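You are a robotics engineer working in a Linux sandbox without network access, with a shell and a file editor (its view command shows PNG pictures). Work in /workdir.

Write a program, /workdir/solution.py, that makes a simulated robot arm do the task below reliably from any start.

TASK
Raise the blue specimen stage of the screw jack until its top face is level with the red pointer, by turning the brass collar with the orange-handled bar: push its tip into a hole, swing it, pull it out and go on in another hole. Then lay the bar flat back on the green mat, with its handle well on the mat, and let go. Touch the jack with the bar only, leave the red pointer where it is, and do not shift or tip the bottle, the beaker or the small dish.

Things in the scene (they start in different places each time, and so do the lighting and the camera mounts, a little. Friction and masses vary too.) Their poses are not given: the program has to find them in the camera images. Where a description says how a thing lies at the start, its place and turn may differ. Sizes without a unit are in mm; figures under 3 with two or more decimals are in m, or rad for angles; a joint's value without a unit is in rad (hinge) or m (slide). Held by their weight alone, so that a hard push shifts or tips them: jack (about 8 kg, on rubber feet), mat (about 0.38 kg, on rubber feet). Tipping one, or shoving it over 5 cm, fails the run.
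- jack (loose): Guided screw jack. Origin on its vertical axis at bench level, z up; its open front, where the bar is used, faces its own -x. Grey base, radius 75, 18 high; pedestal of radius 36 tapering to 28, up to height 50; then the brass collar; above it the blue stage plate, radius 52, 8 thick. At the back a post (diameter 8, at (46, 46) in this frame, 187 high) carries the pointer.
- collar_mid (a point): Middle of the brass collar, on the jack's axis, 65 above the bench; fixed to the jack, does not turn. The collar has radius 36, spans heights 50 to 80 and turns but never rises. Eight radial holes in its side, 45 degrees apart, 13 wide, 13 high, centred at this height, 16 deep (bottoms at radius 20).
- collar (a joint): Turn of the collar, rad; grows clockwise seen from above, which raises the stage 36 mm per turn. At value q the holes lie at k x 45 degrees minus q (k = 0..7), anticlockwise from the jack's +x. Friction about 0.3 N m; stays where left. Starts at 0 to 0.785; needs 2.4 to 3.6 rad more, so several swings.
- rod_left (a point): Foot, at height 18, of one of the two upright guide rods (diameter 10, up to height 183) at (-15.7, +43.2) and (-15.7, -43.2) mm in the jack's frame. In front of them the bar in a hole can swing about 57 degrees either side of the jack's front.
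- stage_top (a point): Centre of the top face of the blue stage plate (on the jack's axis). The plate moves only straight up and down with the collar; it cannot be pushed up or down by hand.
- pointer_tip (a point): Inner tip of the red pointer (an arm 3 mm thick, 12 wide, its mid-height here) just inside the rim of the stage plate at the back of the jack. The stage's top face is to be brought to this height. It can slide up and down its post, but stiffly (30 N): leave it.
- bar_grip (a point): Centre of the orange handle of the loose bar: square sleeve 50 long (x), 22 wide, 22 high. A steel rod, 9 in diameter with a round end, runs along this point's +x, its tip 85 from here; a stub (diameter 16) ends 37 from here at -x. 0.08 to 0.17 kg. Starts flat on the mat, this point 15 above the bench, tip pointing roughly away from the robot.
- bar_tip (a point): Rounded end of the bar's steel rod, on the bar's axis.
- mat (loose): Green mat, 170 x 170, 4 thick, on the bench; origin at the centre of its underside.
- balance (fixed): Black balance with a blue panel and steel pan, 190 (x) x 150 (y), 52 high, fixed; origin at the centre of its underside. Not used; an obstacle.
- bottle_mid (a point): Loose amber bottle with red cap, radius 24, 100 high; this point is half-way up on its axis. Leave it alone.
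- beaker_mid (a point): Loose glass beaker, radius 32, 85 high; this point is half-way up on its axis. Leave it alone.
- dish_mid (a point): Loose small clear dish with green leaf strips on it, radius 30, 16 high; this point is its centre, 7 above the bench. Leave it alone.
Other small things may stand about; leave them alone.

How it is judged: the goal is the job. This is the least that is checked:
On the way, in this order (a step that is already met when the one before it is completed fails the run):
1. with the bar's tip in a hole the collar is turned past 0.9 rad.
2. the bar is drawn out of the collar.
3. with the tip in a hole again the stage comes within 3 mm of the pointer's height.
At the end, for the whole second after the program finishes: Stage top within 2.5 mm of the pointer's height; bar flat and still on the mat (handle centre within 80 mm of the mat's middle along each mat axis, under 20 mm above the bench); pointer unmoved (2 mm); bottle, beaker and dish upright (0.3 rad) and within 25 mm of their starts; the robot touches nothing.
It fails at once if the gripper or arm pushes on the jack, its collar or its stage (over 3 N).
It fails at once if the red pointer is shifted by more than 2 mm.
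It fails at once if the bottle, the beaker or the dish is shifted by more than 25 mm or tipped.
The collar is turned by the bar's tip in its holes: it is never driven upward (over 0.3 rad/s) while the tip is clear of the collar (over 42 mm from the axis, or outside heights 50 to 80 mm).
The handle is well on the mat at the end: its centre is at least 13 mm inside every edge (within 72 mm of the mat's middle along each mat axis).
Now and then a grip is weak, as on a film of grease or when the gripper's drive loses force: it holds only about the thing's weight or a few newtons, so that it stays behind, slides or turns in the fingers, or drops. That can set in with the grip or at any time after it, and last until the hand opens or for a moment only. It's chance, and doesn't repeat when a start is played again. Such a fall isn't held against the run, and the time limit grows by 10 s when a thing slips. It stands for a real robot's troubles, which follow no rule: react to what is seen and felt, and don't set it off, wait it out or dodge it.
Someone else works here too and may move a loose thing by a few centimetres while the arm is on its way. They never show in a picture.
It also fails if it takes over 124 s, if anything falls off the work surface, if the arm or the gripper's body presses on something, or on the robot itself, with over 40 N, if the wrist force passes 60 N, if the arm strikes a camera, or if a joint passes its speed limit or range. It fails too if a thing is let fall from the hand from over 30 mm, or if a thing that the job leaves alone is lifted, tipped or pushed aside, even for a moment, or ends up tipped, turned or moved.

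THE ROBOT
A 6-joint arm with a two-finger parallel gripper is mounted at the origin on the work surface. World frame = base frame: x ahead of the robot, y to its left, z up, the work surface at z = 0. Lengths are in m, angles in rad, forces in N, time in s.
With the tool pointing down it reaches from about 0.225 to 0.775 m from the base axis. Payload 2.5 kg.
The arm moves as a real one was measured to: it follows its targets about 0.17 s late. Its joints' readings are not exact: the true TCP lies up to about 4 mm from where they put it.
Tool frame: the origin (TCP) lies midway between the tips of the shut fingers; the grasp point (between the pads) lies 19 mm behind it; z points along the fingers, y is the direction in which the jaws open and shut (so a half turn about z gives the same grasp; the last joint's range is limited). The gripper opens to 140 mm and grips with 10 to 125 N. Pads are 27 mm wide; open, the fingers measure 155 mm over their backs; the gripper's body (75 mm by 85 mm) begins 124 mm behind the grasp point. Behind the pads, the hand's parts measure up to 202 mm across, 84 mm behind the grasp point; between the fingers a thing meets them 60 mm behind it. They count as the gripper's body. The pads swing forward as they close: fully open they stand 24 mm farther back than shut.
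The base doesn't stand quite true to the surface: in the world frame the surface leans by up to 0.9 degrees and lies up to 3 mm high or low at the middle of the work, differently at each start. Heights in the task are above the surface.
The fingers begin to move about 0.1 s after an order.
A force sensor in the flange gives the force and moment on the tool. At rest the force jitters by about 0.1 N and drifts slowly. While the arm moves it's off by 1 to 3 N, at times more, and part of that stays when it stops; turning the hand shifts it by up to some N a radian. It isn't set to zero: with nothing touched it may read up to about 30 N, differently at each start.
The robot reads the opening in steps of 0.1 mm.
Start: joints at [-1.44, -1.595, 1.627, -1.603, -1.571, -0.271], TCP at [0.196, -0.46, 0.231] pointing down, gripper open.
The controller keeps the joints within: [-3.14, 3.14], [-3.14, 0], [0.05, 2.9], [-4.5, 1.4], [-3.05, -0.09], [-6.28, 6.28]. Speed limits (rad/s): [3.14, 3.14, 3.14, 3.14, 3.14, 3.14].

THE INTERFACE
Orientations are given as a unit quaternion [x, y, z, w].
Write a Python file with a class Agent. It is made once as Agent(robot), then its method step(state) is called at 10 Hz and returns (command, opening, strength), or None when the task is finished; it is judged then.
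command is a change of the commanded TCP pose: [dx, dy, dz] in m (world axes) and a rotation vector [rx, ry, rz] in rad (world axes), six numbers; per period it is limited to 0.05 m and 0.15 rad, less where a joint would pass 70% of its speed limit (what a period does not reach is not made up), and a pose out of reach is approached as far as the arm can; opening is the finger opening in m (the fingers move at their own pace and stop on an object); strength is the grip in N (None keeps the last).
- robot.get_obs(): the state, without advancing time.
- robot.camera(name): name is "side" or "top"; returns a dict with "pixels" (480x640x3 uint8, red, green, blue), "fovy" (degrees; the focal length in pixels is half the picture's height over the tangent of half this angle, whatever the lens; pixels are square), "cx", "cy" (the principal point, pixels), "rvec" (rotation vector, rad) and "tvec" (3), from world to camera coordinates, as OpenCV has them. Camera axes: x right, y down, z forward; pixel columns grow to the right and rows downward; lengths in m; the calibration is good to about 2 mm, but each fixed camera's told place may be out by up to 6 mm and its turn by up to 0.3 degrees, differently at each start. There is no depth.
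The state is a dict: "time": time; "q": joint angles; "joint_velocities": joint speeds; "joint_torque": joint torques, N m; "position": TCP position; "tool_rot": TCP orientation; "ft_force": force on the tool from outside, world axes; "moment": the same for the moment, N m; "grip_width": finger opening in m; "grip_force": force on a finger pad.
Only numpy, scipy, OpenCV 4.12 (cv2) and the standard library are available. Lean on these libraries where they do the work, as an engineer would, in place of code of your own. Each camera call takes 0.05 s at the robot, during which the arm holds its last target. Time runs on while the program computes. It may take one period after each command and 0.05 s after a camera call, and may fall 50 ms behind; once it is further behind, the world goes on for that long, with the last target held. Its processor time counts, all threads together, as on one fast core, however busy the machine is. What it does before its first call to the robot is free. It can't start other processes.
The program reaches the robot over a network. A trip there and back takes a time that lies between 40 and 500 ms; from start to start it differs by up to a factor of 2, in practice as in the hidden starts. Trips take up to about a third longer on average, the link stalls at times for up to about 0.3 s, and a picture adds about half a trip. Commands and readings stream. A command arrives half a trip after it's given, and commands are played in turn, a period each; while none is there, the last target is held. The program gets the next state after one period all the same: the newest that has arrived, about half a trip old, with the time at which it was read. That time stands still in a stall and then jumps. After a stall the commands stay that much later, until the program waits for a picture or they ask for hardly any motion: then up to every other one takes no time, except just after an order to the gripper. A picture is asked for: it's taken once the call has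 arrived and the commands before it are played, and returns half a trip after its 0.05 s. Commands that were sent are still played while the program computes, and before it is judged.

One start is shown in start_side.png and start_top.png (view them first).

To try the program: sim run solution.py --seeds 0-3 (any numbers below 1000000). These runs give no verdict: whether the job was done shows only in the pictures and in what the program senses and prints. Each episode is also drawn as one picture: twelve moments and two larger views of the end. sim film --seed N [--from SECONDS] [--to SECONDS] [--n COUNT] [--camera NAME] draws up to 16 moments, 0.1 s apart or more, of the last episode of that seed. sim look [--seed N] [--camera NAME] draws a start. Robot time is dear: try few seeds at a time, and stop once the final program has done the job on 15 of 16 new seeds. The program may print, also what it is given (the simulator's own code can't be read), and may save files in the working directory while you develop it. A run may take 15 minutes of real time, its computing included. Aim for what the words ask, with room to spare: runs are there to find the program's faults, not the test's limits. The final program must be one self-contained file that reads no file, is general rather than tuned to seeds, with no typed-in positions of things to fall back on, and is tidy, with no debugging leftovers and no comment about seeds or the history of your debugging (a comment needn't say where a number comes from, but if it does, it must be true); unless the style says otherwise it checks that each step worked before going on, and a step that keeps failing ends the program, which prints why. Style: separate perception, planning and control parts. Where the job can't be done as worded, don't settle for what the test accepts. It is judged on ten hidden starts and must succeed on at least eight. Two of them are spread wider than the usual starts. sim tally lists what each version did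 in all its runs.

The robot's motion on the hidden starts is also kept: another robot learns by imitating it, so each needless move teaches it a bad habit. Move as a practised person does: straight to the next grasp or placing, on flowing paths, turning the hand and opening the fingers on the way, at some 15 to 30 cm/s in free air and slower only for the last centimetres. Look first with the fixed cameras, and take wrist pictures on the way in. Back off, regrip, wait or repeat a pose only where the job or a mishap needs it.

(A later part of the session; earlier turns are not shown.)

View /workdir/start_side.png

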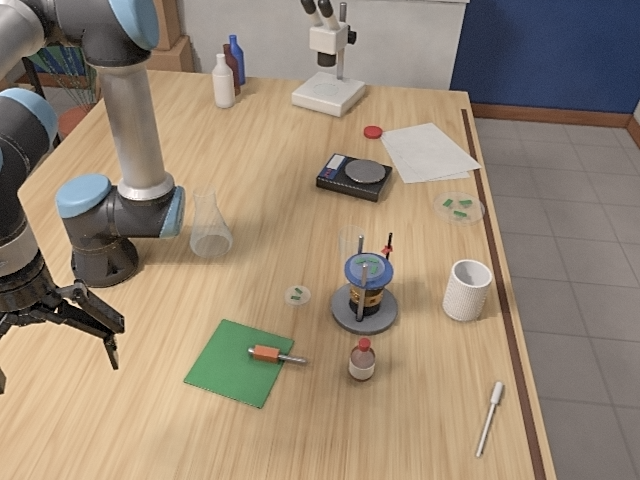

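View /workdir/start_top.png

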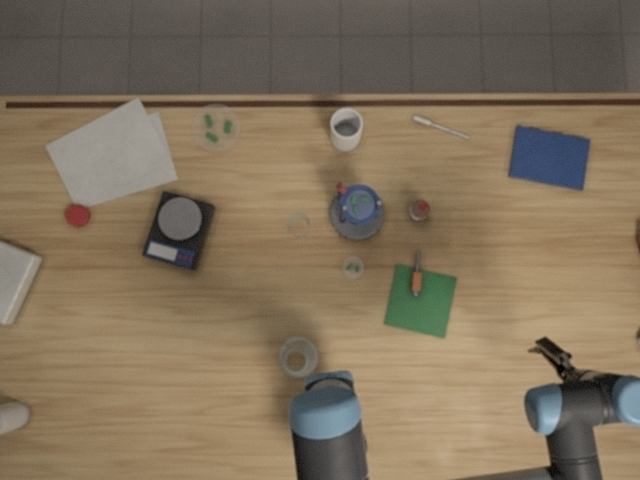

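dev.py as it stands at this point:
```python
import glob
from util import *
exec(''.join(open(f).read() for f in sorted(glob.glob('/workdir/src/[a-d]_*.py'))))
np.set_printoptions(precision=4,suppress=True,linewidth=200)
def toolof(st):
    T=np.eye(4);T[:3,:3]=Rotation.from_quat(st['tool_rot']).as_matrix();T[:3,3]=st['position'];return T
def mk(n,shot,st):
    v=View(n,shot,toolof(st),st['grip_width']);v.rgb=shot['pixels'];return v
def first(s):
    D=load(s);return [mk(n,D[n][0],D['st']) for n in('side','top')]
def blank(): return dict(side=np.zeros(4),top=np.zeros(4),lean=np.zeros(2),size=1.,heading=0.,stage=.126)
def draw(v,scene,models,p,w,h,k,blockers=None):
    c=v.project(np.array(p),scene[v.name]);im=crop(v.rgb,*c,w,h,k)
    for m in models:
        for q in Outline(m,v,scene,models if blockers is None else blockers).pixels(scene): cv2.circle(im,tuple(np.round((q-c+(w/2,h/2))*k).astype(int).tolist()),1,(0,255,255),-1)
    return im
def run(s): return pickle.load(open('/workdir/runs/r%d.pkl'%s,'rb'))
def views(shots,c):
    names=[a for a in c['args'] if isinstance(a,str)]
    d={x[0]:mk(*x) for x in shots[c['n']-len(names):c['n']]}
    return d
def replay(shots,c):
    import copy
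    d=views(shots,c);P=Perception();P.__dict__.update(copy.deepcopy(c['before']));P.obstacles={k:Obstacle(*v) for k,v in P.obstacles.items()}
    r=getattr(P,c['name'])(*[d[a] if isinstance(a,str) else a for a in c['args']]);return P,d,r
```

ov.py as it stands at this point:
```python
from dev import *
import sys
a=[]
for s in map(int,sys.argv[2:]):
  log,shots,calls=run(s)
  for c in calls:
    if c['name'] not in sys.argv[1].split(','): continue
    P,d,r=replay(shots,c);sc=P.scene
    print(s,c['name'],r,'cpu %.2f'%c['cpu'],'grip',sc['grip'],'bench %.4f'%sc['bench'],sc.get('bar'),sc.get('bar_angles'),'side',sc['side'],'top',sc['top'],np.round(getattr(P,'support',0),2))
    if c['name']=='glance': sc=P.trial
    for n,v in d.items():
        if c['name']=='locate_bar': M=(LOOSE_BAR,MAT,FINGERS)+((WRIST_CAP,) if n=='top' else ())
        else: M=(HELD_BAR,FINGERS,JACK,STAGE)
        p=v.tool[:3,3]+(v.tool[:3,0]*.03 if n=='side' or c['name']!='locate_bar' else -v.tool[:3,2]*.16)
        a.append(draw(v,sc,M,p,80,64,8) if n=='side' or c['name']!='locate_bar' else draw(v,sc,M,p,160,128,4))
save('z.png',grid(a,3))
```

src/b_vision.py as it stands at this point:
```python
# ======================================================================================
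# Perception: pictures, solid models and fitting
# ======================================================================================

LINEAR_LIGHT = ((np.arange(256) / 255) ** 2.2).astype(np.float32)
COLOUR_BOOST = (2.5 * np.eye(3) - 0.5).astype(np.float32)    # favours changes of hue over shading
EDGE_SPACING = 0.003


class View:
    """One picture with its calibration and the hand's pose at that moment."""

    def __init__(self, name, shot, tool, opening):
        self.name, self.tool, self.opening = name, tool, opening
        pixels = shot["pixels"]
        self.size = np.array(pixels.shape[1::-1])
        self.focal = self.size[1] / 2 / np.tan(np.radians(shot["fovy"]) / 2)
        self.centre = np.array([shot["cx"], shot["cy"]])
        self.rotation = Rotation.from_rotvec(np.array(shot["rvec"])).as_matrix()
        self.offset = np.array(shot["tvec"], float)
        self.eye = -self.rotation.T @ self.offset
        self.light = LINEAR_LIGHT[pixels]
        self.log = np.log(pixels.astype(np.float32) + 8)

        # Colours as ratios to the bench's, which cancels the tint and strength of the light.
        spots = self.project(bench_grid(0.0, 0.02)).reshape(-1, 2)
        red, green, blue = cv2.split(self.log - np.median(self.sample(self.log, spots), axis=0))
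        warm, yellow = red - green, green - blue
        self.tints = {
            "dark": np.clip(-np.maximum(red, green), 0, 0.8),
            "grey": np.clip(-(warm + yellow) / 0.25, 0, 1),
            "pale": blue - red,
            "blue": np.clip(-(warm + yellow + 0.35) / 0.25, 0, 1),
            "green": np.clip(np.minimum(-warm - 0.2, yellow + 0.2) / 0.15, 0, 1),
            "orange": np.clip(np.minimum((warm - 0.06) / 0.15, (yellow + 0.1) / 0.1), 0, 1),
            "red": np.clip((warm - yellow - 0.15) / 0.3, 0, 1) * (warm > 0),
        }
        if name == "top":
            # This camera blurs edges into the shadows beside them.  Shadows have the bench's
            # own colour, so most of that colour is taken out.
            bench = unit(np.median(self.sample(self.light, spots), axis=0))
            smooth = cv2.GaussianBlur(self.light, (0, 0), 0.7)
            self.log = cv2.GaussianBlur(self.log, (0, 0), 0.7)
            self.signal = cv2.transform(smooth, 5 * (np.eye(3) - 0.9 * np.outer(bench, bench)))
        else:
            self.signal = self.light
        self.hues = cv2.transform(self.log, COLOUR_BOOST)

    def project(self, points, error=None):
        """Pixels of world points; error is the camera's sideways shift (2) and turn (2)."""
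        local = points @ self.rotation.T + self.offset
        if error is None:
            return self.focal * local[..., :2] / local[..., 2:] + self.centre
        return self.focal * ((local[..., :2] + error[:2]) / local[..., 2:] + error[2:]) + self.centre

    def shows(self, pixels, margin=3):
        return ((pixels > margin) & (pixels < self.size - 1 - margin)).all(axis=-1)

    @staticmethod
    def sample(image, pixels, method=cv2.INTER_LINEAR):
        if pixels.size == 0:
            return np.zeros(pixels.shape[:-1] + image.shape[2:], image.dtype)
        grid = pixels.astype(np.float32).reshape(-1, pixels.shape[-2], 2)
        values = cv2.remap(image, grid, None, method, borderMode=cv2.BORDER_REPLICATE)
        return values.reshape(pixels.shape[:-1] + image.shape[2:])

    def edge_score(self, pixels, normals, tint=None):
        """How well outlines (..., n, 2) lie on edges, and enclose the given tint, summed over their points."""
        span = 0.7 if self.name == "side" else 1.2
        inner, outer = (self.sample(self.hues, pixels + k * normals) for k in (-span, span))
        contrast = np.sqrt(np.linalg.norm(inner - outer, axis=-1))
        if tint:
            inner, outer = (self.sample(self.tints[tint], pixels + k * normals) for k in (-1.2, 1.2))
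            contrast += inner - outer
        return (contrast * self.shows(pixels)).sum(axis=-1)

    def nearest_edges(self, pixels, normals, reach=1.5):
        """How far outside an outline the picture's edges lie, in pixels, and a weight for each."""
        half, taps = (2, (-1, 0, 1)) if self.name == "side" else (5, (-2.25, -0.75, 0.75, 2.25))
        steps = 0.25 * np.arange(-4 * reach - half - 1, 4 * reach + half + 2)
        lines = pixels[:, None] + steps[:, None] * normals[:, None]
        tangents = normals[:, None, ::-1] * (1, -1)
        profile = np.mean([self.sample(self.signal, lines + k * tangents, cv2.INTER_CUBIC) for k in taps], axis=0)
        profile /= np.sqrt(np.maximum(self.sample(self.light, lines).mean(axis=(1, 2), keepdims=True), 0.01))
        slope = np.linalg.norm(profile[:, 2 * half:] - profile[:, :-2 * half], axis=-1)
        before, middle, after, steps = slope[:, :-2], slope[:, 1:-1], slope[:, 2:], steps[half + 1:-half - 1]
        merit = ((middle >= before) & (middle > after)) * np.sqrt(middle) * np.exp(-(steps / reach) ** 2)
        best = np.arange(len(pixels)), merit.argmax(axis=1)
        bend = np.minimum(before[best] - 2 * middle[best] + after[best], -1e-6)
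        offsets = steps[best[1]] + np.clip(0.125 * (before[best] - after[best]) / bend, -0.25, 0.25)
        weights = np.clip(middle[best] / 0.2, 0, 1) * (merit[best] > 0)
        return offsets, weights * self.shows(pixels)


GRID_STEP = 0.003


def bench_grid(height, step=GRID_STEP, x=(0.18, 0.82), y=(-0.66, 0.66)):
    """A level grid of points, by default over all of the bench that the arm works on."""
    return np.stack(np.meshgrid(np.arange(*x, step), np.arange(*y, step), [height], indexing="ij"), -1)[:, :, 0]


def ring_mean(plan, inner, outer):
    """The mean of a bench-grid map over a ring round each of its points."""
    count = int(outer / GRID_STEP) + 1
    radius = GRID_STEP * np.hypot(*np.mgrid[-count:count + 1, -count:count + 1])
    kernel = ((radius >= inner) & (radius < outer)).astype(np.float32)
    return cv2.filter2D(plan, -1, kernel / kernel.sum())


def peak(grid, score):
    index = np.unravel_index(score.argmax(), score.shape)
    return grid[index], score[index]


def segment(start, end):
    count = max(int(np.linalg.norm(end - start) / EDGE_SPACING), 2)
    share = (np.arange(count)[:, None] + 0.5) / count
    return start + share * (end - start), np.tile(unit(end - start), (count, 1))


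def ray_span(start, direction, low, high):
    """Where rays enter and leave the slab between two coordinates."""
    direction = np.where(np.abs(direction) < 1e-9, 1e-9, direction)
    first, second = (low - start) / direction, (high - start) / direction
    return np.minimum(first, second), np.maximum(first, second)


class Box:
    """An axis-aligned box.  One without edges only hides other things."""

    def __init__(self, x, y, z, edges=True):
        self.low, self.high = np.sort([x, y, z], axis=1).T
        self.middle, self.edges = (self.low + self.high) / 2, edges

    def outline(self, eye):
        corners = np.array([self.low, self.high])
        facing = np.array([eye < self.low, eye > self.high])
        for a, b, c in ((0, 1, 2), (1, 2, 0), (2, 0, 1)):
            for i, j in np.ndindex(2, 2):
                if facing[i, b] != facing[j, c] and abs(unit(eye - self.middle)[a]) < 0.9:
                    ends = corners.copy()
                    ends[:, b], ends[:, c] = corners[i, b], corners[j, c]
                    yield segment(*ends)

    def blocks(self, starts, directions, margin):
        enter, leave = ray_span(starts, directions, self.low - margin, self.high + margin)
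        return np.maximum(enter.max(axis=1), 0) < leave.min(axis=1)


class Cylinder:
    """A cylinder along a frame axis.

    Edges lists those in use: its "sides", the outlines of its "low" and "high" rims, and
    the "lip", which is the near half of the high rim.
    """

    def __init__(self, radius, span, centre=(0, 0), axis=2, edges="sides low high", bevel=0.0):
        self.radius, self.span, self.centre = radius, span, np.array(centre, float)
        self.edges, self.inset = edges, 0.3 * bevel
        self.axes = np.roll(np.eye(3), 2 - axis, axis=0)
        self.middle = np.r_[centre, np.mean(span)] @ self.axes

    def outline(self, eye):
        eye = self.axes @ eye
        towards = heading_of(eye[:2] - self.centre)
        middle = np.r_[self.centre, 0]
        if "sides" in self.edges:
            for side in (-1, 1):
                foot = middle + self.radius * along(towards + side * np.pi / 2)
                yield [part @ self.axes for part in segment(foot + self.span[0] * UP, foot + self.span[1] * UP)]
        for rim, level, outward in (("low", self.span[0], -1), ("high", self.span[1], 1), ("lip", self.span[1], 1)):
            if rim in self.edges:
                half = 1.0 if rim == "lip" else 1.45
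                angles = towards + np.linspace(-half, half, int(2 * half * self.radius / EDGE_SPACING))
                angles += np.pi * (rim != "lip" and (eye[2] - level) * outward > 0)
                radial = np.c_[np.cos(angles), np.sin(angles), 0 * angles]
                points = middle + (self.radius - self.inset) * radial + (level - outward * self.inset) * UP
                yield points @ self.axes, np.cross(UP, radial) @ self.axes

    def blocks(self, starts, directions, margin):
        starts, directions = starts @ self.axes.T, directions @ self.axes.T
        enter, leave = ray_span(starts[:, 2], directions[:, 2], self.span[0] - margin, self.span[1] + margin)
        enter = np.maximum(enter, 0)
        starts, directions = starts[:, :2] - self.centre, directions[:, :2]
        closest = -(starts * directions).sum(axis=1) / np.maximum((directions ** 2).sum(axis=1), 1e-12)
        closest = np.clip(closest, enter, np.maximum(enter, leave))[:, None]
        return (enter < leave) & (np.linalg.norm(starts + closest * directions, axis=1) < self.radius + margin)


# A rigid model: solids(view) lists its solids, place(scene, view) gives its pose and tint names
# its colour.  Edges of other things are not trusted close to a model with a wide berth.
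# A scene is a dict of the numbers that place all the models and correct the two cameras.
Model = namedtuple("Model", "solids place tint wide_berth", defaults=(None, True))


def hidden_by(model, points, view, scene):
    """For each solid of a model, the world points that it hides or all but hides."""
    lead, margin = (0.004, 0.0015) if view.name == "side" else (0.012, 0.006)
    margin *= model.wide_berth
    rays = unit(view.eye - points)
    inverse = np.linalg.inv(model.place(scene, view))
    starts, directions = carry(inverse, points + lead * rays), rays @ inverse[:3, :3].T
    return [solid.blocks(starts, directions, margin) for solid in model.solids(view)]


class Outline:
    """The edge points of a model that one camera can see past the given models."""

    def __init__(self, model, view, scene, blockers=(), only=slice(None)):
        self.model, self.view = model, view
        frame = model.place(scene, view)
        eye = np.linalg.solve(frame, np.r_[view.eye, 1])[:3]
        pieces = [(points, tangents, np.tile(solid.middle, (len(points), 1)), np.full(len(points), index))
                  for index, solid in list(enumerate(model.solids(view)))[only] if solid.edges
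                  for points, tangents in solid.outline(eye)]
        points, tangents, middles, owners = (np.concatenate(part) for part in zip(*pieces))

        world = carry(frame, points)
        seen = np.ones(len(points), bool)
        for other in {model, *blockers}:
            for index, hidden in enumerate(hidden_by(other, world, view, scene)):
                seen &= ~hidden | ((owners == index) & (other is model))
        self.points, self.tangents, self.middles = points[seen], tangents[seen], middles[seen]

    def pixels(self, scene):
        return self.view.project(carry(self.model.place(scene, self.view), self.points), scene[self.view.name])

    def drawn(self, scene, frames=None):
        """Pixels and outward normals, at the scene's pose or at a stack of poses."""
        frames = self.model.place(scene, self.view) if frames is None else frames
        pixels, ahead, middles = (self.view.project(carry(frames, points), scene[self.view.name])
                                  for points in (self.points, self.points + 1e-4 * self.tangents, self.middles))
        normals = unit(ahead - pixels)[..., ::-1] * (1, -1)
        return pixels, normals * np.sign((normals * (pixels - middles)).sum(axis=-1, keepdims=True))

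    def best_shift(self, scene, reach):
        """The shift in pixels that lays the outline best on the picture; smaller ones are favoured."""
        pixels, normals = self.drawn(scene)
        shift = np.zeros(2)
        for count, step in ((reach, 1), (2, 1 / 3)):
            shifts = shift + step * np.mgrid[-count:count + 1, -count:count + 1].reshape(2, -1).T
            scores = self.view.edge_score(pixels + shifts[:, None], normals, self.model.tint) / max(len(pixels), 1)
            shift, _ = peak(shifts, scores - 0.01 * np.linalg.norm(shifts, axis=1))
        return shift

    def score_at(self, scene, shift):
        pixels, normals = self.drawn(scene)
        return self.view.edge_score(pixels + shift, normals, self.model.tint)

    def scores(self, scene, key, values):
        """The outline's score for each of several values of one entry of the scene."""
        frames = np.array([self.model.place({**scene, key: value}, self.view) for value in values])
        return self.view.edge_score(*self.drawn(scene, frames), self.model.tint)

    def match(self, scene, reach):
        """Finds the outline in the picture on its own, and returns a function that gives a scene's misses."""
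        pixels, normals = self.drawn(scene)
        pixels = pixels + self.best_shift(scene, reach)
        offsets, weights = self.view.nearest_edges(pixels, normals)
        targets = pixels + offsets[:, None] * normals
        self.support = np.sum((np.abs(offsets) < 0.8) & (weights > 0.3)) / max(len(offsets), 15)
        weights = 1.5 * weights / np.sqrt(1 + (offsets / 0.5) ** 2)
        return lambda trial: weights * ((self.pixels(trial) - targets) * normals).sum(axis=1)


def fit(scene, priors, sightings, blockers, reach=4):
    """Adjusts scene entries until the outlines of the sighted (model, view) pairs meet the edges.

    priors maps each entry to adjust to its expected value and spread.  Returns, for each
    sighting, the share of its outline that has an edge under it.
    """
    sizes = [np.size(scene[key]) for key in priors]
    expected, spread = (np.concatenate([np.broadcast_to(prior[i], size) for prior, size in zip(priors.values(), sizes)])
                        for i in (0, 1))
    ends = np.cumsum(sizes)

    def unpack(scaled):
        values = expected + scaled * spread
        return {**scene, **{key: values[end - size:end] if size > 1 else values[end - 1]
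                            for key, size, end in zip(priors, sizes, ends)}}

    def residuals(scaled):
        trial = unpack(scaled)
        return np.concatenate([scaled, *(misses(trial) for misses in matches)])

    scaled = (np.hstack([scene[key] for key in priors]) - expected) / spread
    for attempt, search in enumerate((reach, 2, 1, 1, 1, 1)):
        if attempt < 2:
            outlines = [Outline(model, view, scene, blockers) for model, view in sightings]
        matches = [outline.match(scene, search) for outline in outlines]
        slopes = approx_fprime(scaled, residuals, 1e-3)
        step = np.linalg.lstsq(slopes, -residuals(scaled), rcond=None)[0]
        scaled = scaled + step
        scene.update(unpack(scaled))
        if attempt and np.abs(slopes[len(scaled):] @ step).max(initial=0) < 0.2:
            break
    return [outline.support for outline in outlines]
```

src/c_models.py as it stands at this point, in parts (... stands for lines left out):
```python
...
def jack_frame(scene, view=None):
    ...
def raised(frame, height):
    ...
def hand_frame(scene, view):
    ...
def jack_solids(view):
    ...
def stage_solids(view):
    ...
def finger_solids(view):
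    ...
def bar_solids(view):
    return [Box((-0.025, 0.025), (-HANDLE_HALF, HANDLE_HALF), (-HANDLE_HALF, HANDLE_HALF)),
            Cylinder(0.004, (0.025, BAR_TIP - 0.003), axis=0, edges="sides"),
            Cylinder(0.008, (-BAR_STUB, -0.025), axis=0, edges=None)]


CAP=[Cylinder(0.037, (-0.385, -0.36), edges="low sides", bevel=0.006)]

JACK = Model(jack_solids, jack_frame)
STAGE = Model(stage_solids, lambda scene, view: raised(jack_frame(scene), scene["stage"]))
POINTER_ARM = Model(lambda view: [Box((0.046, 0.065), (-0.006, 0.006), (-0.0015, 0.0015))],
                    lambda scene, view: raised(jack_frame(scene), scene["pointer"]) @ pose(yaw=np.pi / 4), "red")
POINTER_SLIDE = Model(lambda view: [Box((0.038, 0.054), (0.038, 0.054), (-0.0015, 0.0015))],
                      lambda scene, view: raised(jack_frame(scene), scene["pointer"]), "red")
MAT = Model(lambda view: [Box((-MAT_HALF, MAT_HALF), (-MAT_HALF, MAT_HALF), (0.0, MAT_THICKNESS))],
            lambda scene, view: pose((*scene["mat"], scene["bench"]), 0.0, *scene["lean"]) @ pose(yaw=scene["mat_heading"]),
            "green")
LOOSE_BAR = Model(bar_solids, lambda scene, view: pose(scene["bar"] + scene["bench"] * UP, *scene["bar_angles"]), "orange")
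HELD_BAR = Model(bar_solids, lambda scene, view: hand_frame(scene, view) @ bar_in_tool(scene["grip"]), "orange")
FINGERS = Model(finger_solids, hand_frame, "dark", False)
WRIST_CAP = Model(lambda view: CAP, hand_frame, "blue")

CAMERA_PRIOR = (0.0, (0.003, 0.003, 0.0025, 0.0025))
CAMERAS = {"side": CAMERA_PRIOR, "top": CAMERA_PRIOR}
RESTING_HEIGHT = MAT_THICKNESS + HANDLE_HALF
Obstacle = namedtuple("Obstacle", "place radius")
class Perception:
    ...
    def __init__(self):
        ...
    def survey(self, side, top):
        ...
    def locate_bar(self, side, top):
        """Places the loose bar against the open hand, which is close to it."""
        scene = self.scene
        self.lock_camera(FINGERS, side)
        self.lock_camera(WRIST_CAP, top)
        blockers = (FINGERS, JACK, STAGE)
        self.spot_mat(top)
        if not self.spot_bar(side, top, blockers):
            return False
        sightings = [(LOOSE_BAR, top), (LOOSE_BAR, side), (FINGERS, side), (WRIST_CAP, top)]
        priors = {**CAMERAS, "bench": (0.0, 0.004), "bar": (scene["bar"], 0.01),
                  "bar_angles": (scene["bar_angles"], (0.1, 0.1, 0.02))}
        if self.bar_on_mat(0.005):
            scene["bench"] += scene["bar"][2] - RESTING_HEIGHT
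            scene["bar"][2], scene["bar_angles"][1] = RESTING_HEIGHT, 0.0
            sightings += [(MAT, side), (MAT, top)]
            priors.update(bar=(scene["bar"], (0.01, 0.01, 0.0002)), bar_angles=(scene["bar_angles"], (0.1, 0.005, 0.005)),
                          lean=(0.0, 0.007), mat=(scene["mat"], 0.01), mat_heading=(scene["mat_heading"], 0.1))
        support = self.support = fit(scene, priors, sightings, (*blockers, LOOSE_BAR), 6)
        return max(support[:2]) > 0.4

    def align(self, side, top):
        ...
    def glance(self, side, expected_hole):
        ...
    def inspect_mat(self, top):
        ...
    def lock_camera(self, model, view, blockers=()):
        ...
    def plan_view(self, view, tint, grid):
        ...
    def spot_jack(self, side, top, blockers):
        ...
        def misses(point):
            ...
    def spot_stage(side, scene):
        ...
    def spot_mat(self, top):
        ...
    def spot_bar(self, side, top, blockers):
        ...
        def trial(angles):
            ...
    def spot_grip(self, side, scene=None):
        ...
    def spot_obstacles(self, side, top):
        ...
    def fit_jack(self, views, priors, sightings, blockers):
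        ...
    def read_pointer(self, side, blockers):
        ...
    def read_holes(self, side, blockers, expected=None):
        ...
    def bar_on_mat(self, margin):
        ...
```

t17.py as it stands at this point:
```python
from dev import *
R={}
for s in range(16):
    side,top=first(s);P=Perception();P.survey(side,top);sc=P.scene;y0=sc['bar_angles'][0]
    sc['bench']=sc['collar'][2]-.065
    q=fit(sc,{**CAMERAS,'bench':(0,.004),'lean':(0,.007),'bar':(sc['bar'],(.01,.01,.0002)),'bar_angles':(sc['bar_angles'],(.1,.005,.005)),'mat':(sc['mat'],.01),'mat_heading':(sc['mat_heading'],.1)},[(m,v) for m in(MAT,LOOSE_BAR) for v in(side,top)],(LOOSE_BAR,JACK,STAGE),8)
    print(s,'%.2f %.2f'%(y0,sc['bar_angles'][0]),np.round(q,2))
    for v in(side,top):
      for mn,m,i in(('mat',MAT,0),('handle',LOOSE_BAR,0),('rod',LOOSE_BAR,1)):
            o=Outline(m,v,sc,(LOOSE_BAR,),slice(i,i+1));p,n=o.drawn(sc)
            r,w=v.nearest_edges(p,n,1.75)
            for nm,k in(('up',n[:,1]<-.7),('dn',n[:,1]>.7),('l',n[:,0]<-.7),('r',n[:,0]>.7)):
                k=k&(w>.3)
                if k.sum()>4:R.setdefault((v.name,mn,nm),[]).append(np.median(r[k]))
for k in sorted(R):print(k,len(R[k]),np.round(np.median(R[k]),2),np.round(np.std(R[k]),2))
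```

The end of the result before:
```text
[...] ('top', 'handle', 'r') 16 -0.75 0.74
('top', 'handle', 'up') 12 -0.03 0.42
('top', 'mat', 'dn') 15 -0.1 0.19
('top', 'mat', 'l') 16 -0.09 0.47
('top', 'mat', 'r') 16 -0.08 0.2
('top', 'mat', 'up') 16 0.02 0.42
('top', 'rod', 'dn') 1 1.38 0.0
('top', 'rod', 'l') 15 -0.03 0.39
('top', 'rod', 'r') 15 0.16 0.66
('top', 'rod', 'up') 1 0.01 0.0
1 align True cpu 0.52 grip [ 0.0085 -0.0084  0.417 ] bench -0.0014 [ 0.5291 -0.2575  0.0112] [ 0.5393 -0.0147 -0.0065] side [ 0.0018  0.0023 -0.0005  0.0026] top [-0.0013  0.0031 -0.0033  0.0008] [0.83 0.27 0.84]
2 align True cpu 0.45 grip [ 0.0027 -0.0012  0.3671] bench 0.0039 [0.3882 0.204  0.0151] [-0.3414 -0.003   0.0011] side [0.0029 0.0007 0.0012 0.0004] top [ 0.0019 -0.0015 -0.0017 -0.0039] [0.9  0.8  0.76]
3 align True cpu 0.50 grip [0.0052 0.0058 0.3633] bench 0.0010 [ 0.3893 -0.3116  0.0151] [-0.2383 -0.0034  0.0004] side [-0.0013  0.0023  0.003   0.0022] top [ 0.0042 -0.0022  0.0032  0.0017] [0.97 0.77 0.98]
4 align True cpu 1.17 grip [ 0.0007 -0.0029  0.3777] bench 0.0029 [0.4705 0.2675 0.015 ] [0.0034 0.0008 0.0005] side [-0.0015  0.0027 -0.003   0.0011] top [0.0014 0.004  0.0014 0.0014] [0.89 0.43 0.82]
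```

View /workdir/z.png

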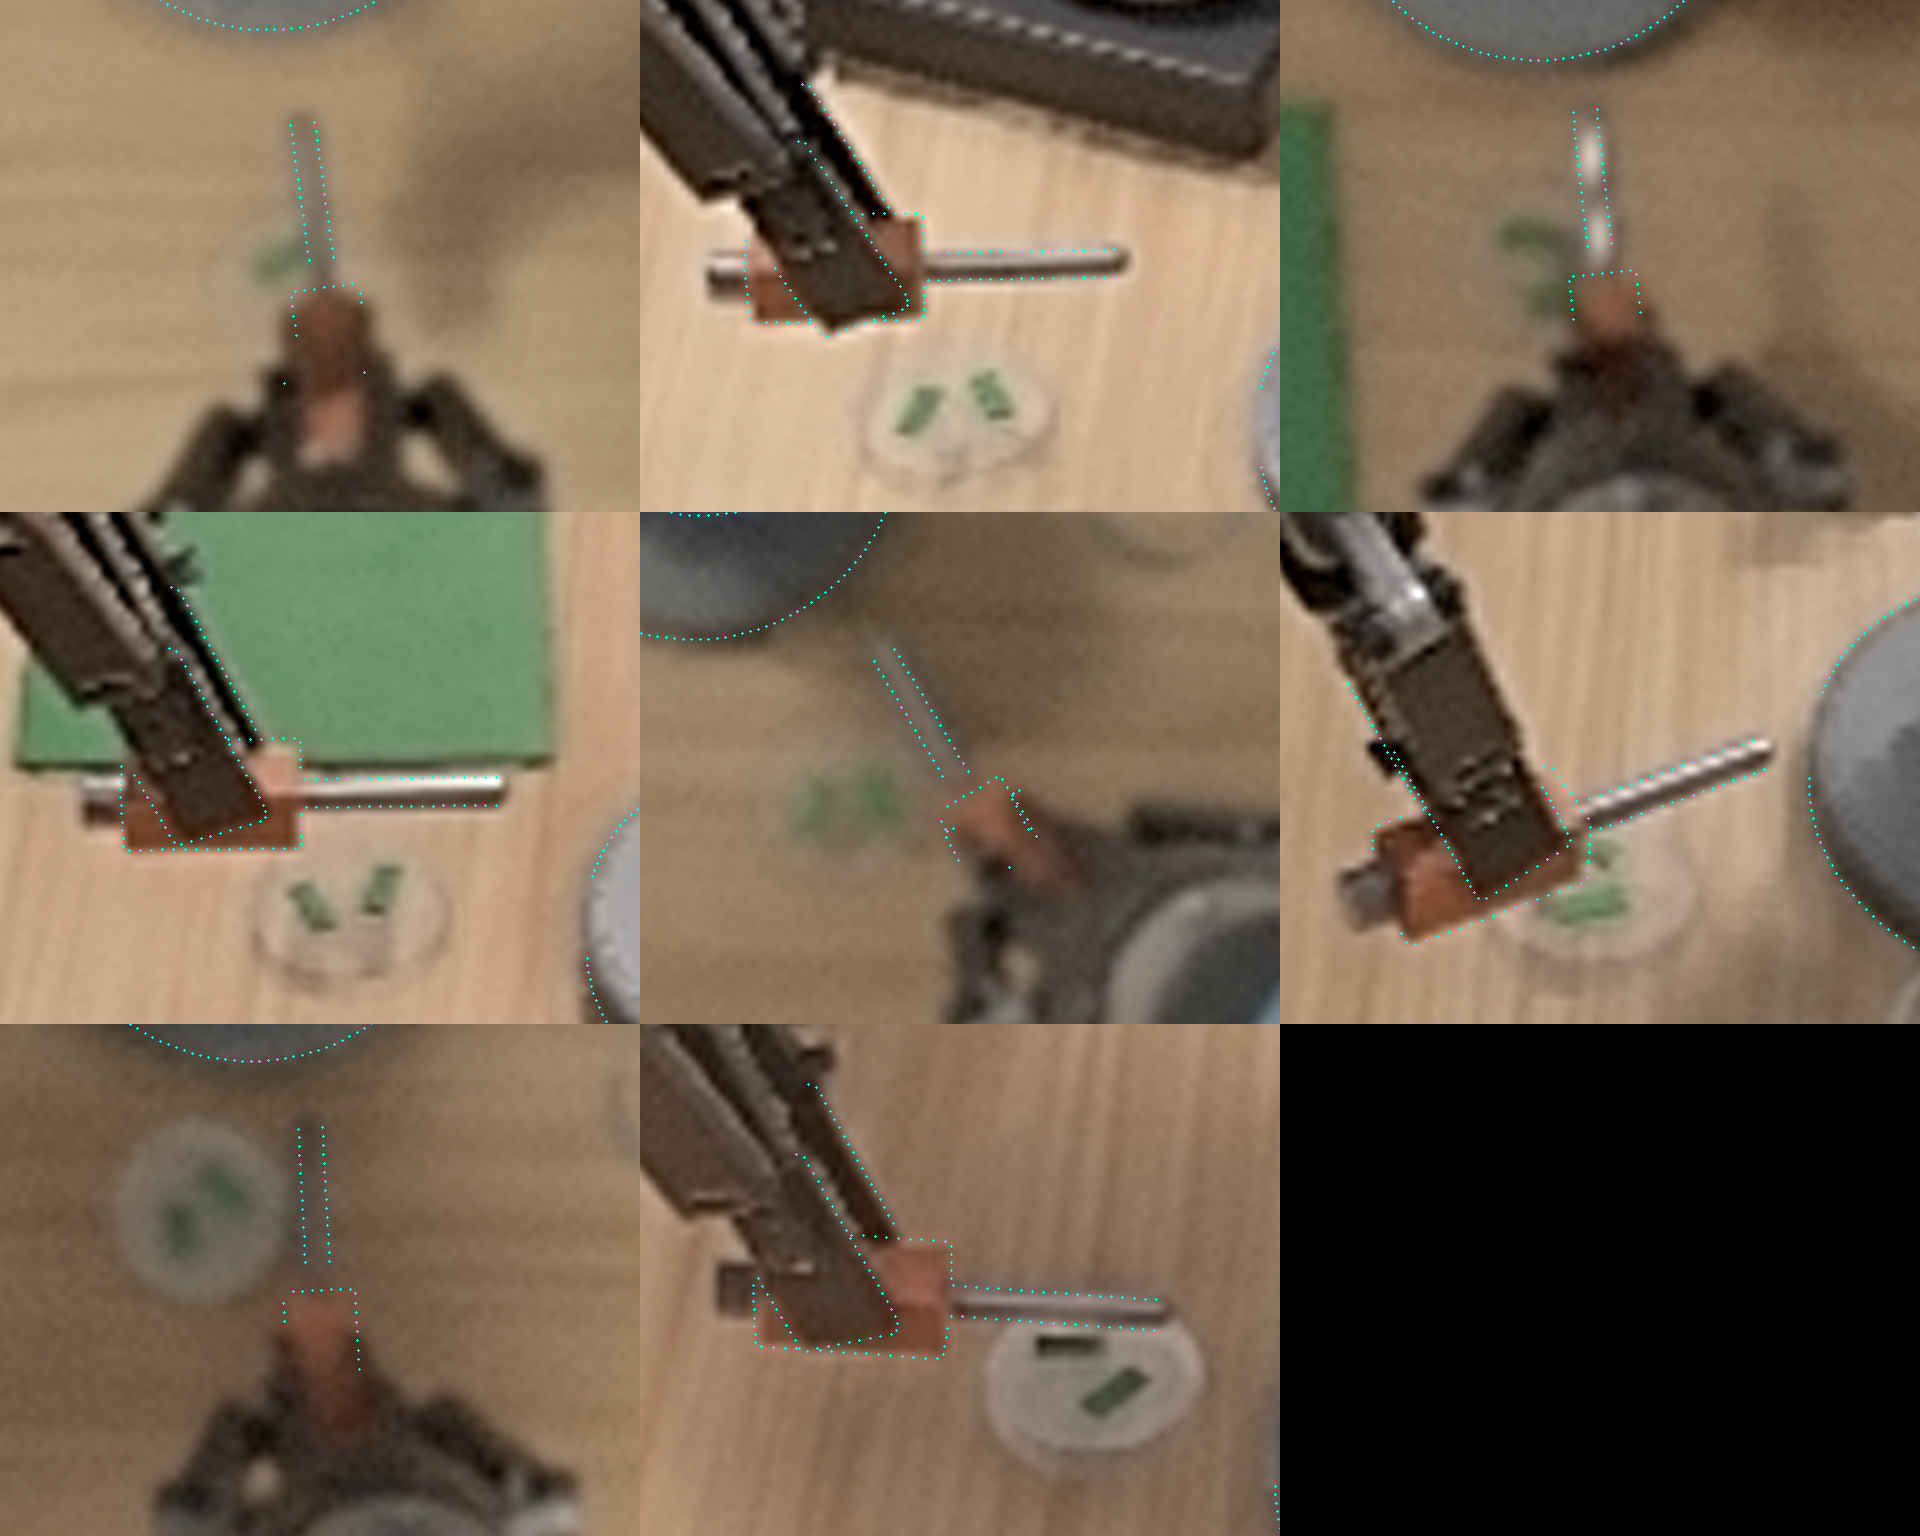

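```bash
cd /workdir; cat > t18.py <<'E'
from dev import *
for n in('top','side'):
  for s in(0,3,9):
    I=load(s)[n][0]['pixels'].astype(np.float32);o=[]
    G=[cv2.GaussianBlur(np.log(I[...,c]+8),(0,0),1)-cv2.GaussianBlur(np.log(I[...,c]+8),(0,0),3) for c in range(3)]
    gy,gx=np.gradient(G[1]);y,x=np.mgrid[:480,:640];rad=gx*(x-320)+gy*(y-240)
    ch=np.log(I[...,0]+8)-np.log(I[...,2]+8);m=(cv2.dilate(ch,np.ones((9,9)))-cv2.erode(ch,np.ones((9,9))))<.3
    for c in(0,2): o.append(np.linalg.lstsq(np.c_[G[1][m],rad[m],gx[m],gy[m]],G[c][m],rcond=None)[0][1:]*(100,1,1))
    print(n,s,np.round(o,2).tolist())
a=[]
for s in(0,5,7,10,13,14):
    side,top=first(s);P=Perception();P.survey(side,top);sc=P.scene
    sc['bench']=sc['collar'][2]-.065
    q=fit(sc,{**CAMERAS,'bench':(0,.004),'lean':(0,.007),'bar':(sc['bar'],(.01,.01,.0002)),'bar_angles':(sc['bar_angles'],(.1,.005,.005)),'mat':(sc['mat'],.01),'mat_heading':(sc['mat_heading'],.1)},[(m,v) for m in(MAT,LOOSE_BAR) for v in(side,top)],(LOOSE_BAR,JACK,STAGE),8)
    for v in(side,top):a.append(draw(v,sc,(MAT,LOOSE_BAR),np.r_[sc['mat']*.5+sc['bar'][:2]*.5,.01],96,80,5))
save('z.png',grid(a,4))
E
python3 t18.py; python3 ov.py locate_bar 0 1 2 3 4 ; python3 t18.py >/dev/null
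```

View /workdir/z.png

```text
top 0 [[-0.03, 0.04, 0.03], [0.03, -0.01, -0.03]]
top 3 [[-0.01, 0.0, 0.0], [0.0, 0.0, 0.0]]
top 9 [[-0.02, 0.04, 0.03], [0.02, -0.02, -0.01]]
side 0 [[-0.0, -0.01, 0.01], [0.01, 0.01, 0.0]]
side 3 [[-0.01, -0.01, -0.01], [-0.0, 0.01, -0.01]]
side 9 [[-0.0, -0.0, 0.02], [-0.0, 0.01, -0.01]]
0 locate_bar True cpu 0.32 grip [ 0.003  -0.002   0.3491] bench 0.0111 [0.5181 0.2724 0.0156] [ 0.0345 -0.0183  0.0009] side [ 0.0014 -0.0016 -0.0005  0.0032] top [ 0.0004  0.006  -0.0018 -0.0077] [0.62 0.69 0.84 0.41 0.96 0.78]
1 locate_bar True cpu 0.22 grip [ 0.003  -0.002   0.3491] bench 0.0050 [ 0.52   -0.2562  0.0151] [ 0.5333 -0.002   0.0004] side [ 0.0008  0.0036 -0.0004  0.005 ] top [-0.0044  0.0078 -0.002  -0.0008] [0.74 0.74 0.95 0.63 0.95 0.87]
2 locate_bar True cpu 0.32 grip [ 0.003  -0.002   0.3491] bench 0.0048 [0.3889 0.2025 0.0152] [-0.288  -0.0049  0.0007] side [ 0.0033 -0.0005  0.0029  0.0004] top [-0.0005  0.0043 -0.0016 -0.0068] [0.74 0.68 0.98 0.33 1.   0.83]
3 locate_bar True cpu 0.35 grip [ 0.003  -0.002   0.3491] bench -0.0038 [ 0.3858 -0.3098  0.0145] [-0.3214  0.0118 -0.001 ] side [0.0002 0.0034 0.0011 0.0003] top [-0.0009  0.0015  0.004  -0.0006] [0.75 0.7  0.71 0.39 0.86 0.91]
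4 locate_bar True cpu 0.44 grip [ 0.003  -0.002   0.3491] bench 0.0044 [0.4753 0.2647 0.0151] [ 0.0257 -0.0015  0.0009] side [-0.0015  0.0012 -0.0016  0.0006] top [ 0.0004  0.0101  0.0005 -0.003 ] [0.82 0.68 0.86 0.51 0.89 1.  ]
```

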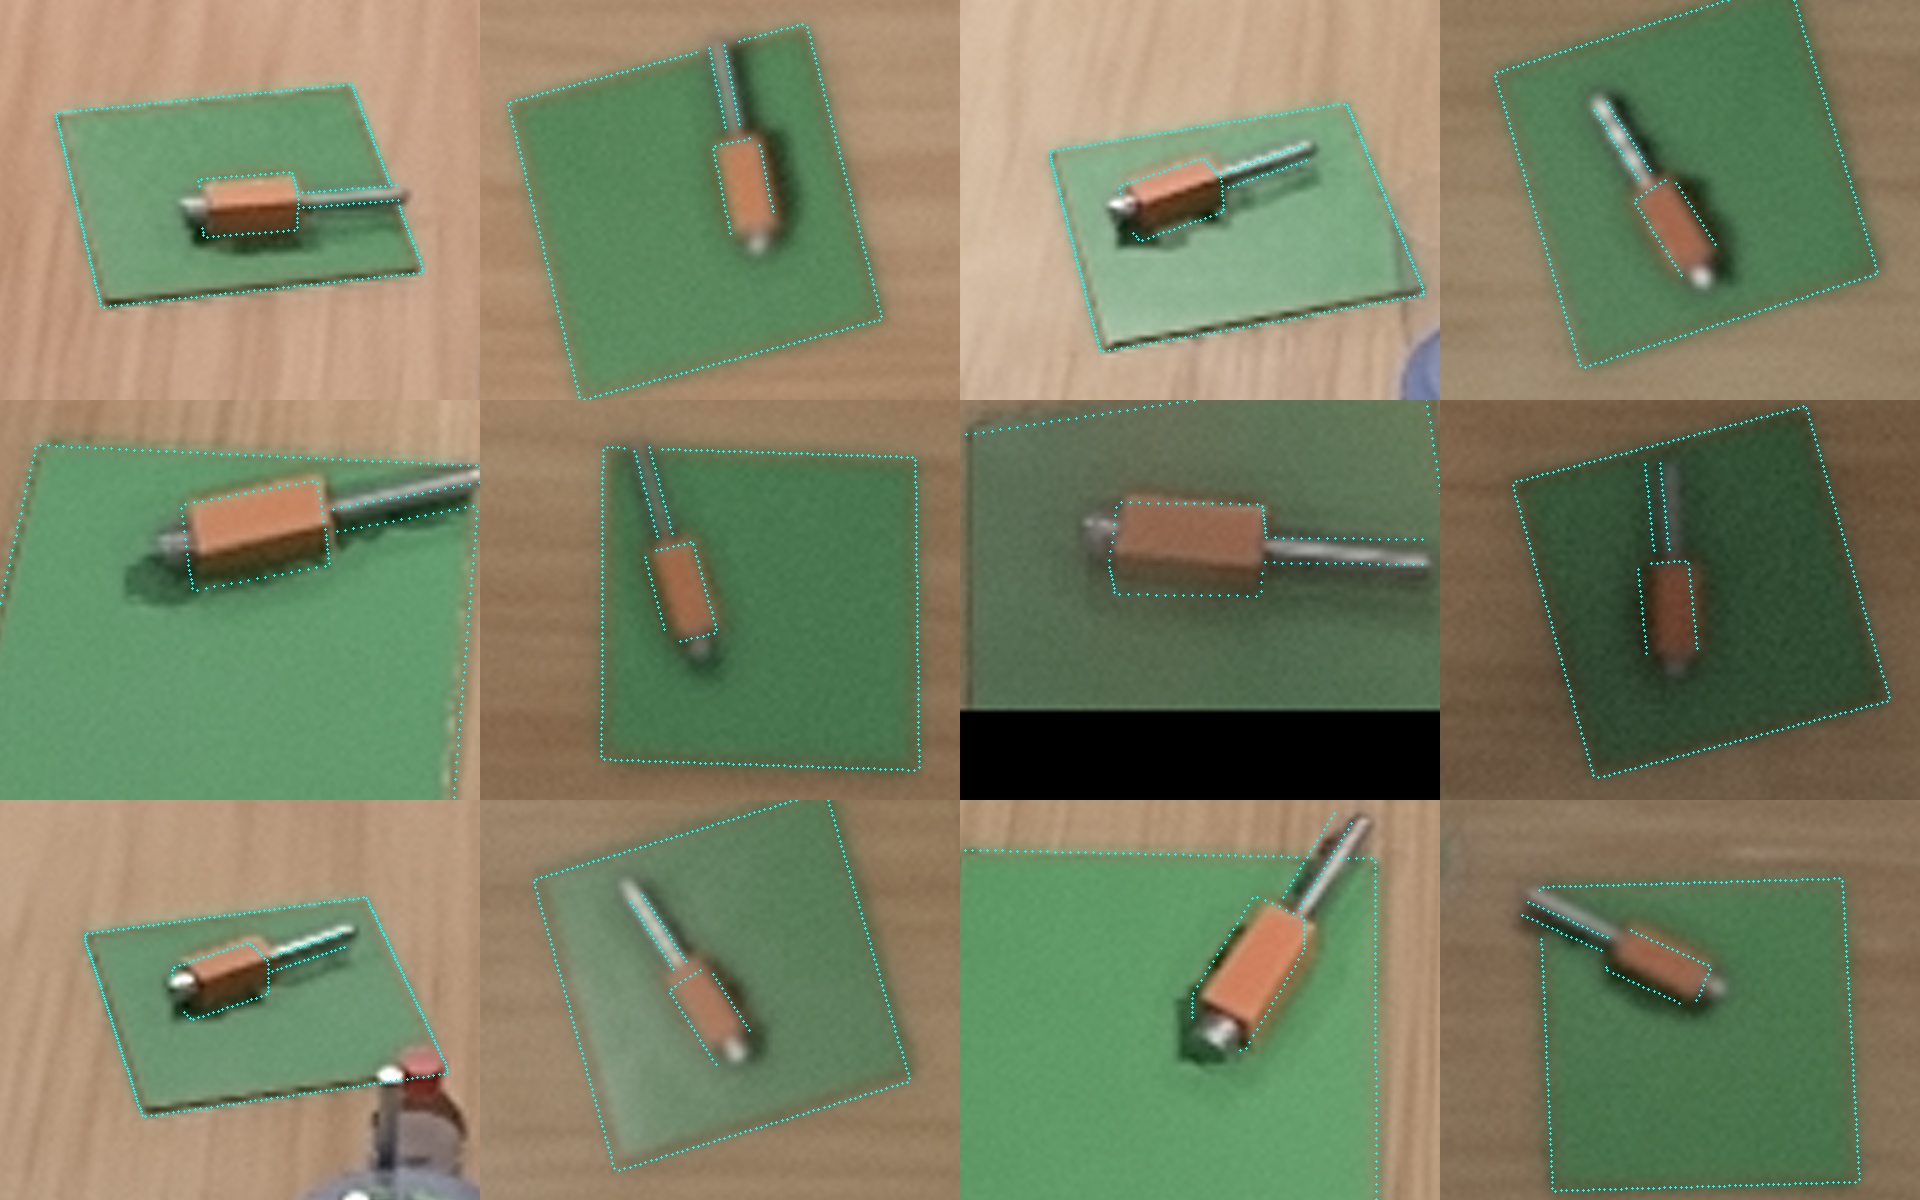

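```bash
cd /workdir; python3 - <<'E'
s=open('src/b_vision.py').read()
s=s.replace("self.hues = cv2.transform(self.log, COLOUR_BOOST)","self.colours = cv2.transform(self.log, COLOUR_BOOST)\n        self.hues = cv2.transform(self.log, HUE_ONLY)")
s=s.replace("EDGE_SPACING = 0.003","HUE_ONLY = (2.5 * np.eye(3) - 2.5 / 3).astype(np.float32)\nEDGE_SPACING = 0.003")
s=s.replace("def edge_score(self, pixels, normals, tint=None):","def edge_score(self, pixels, normals, model):").replace("enclose the given tint","enclose the model's tint")
s=s.replace("        inner, outer = (self.sample(self.hues,","        image = self.hues if model.shadowed else self.colours\n        inner, outer = (self.sample(image,")
s=s.replace("        if tint:\n","        if model.tint:\n").replace("self.tints[tint], pixels + k","self.tints[model.tint], pixels + k").replace("self.model.tint)","self.model)")
s=s.replace("def nearest_edges(self, pixels, normals, reach=1.5):","def nearest_edges(self, pixels, normals, model, reach=1.5):").replace("nearest_edges(pixels, normals)","nearest_edges(pixels, normals, self.model)")
s=s.replace('''        profile = np.mean([self.sample(self.signal,''','''        image = self.hues if model.shadowed else self.signal
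        profile = np.mean([self.sample(image,''')
s=s.replace("        profile /= np.sqrt","        if not model.shadowed:\n            profile /= np.sqrt")
s=s.replace('"solids place tint wide_berth", defaults=(None, True))','"solids place tint wide_berth shadowed", defaults=(None, True, False))')
s=s.replace("with a wide berth.\n","with a wide berth.\n# A model that lies next to its own shadow is found by hue alone.\n")
open('src/b_vision.py','w').write(s)
s=open('src/c_models.py').read()
s=s.replace('''*scene["bar_angles"]), "orange")''','''*scene["bar_angles"]),
                  "orange", shadowed=True)''')
i=s.index("        sightings = [(LOOSE_BAR, top)");j=s.index("    def align")
s=s[:i]+'''        hand, bar = [(FINGERS, side), (WRIST_CAP, top)], [(LOOSE_BAR, top), (LOOSE_BAR, side)]
        if self.bar_on_mat(0.005):
            scene["bench"] += scene["bar"][2] - RESTING_HEIGHT
            self.support = fit(scene, {**CAMERAS, "bench": (0.0, 0.005), "lean": (0.0, 0.007), "mat": (scene["mat"], 0.01),
                        "mat_heading": (scene["mat_heading"], 0.1)},
                hand + [(MAT, side), (MAT, top)], (*blockers, LOOSE_BAR), 6)
            priors = {"bar": ((*scene["bar"][:2], RESTING_HEIGHT), (0.01, 0.01, 1e-5)),
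                      "bar_angles": (scene["bar_angles"], (0.3, 1e-4, 1e-4))}
            return max(fit(scene, priors, bar, blockers, 6)) > 0.4
        priors = {**CAMERAS, "bar": (scene["bar"], 0.01), "bar_angles": (scene["bar_angles"], (0.3, 0.1, 0.02))}
        return max(fit(scene, priors, bar + hand, (*blockers, LOOSE_BAR), 6)[:2]) > 0.4

'''+s[j:]
open('src/c_models.py','w').write(s)
E
sed -i 's/nearest_edges(p,n,1.75)/nearest_edges(p,n,m,1.75)/' t17.py; python3 t17.py
cat > t19.py <<'E'
from dev import *
import dev,sys
D=[]
for s in map(int,sys.argv[1:]):
    log,shots,calls=run(s)
    for c in calls:
        if c['name']=='align': P,d,r=replay(shots,c);D.append((P.scene,d['top']))
for r,z,b in((.037,-.385,.006),(.037,-.39,.006),(.037,-.395,.006),(.038,-.39,.01),(.038,-.395,.01),(.039,-.39,.012),(.038,-.4,.012)):
    dev.CAP[:]=[Cylinder(r,(z,z+.02),edges='low sides',bevel=b)];o=[];S=[]
    for sc,v in D:
        sc=dict(sc);S+=fit(sc,{'hand':(0,(.02,.02,1e-6))},[(WRIST_CAP,v)],(),5);y=heading_of(v.tool[:3,0]);o.append((sc['hand']@pose(yaw=y)[:3,:3])[:2]*1e3)
    print(r,z,b,np.round(np.mean(S),2),np.round(o,1).T.tolist())
E
python3 t19.py 1 2 3 4
```

```text
0 0.30 0.19 [0.97 0.85 0.71 0.31]
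1 0.48 0.54 [0.93 1.   0.74 0.51]
2 -0.32 -0.36 [1.   0.96 0.86 0.14]
3 -0.23 -0.25 [0.93 0.95 0.58 0.42]
4 0.10 0.06 [0.93 1.   0.75 0.38]
5 0.61 0.62 [0.86 0.79 0.56 0.26]
6 -0.16 -0.14 [1.   0.82 0.93 0.49]
7 0.23 0.28 [0.67 1.   0.92 0.44]
8 0.37 0.47 [0.73 0.83 0.6  0.31]
9 -0.10 -0.11 [0.47 1.   0.39 0.51]
10 0.16 0.12 [0.29 0.86 0.5  0.36]
11 -0.16 -0.07 [0.93 0.94 0.71 0.46]
12 -0.49 -0.62 [0.86 0.79 0.75 0.57]
13 0.70 0.65 [0.95 0.5  0.86 0.5 ]
14 1.04 1.08 [0.79 0.99 0.71 0.49]
15 0.48 0.54 [0.53 0.57 0.45 0.8 ]
('side', 'handle', 'dn') 14 -0.42 0.85
('side', 'handle', 'l') 14 -0.24 0.49
('side', 'handle', 'r') 14 -0.02 0.45
('side', 'handle', 'up') 16 0.04 0.51
('side', 'mat', 'dn') 13 0.04 0.17
('side', 'mat', 'l') 16 0.06 0.17
('side', 'mat', 'r') 16 0.08 0.28
('side', 'mat', 'up') 16 -0.11 0.33
('side', 'rod', 'dn') 15 -0.37 0.44
('side', 'rod', 'l') 1 -0.23 0.0
('side', 'rod', 'r') 1 0.23 0.0
('side', 'rod', 'up') 14 -0.05 0.43
('top', 'handle', 'dn') 7 0.28 0.46
('top', 'handle', 'l') 15 0.19 0.72
('top', 'handle', 'r') 14 0.75 0.87
('top', 'handle', 'up') 11 1.16 0.6
('top', 'mat', 'dn') 16 -0.09 0.4
('top', 'mat', 'l') 16 -0.01 0.36
('top', 'mat', 'r') 16 -0.16 0.33
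('top', 'mat', 'up') 16 -0.01 0.42
('top', 'rod', 'dn') 1 0.24 0.0
('top', 'rod', 'l') 15 0.35 0.68
('top', 'rod', 'r') 15 1.01 0.76
('top', 'rod', 'up') 1 1.39 0.0
0.037 -0.385 0.006 0.24 [[-5.2, -3.5, -5.8, -3.1], [3.9, 3.6, 0.9, 6.7]]
0.037 -0.39 0.006 0.21 [[-3.0, -1.4, -3.8, -0.7], [4.5, 3.6, 1.9, 7.2]]
0.037 -0.395 0.006 0.2 [[-0.3, 0.6, -2.0, 1.0], [3.9, 3.2, 3.1, 8.0]]
0.038 -0.39 0.01 0.17 [[-3.6, -2.3, -6.0, -1.4], [4.0, 3.3, 2.2, 6.8]]
0.038 -0.395 0.01 0.2 [[-1.3, 0.1, -3.8, 0.6], [3.5, 3.8, 3.2, 7.6]]
0.039 -0.39 0.012 0.16 [[-3.5, -2.0, -6.0, -1.2], [4.4, 3.9, 2.1, 6.8]]
0.038 -0.4 0.012 0.19 [[0.5, 1.6, -2.8, 2.2], [3.3, 4.6, 3.8, 7.4]]
```

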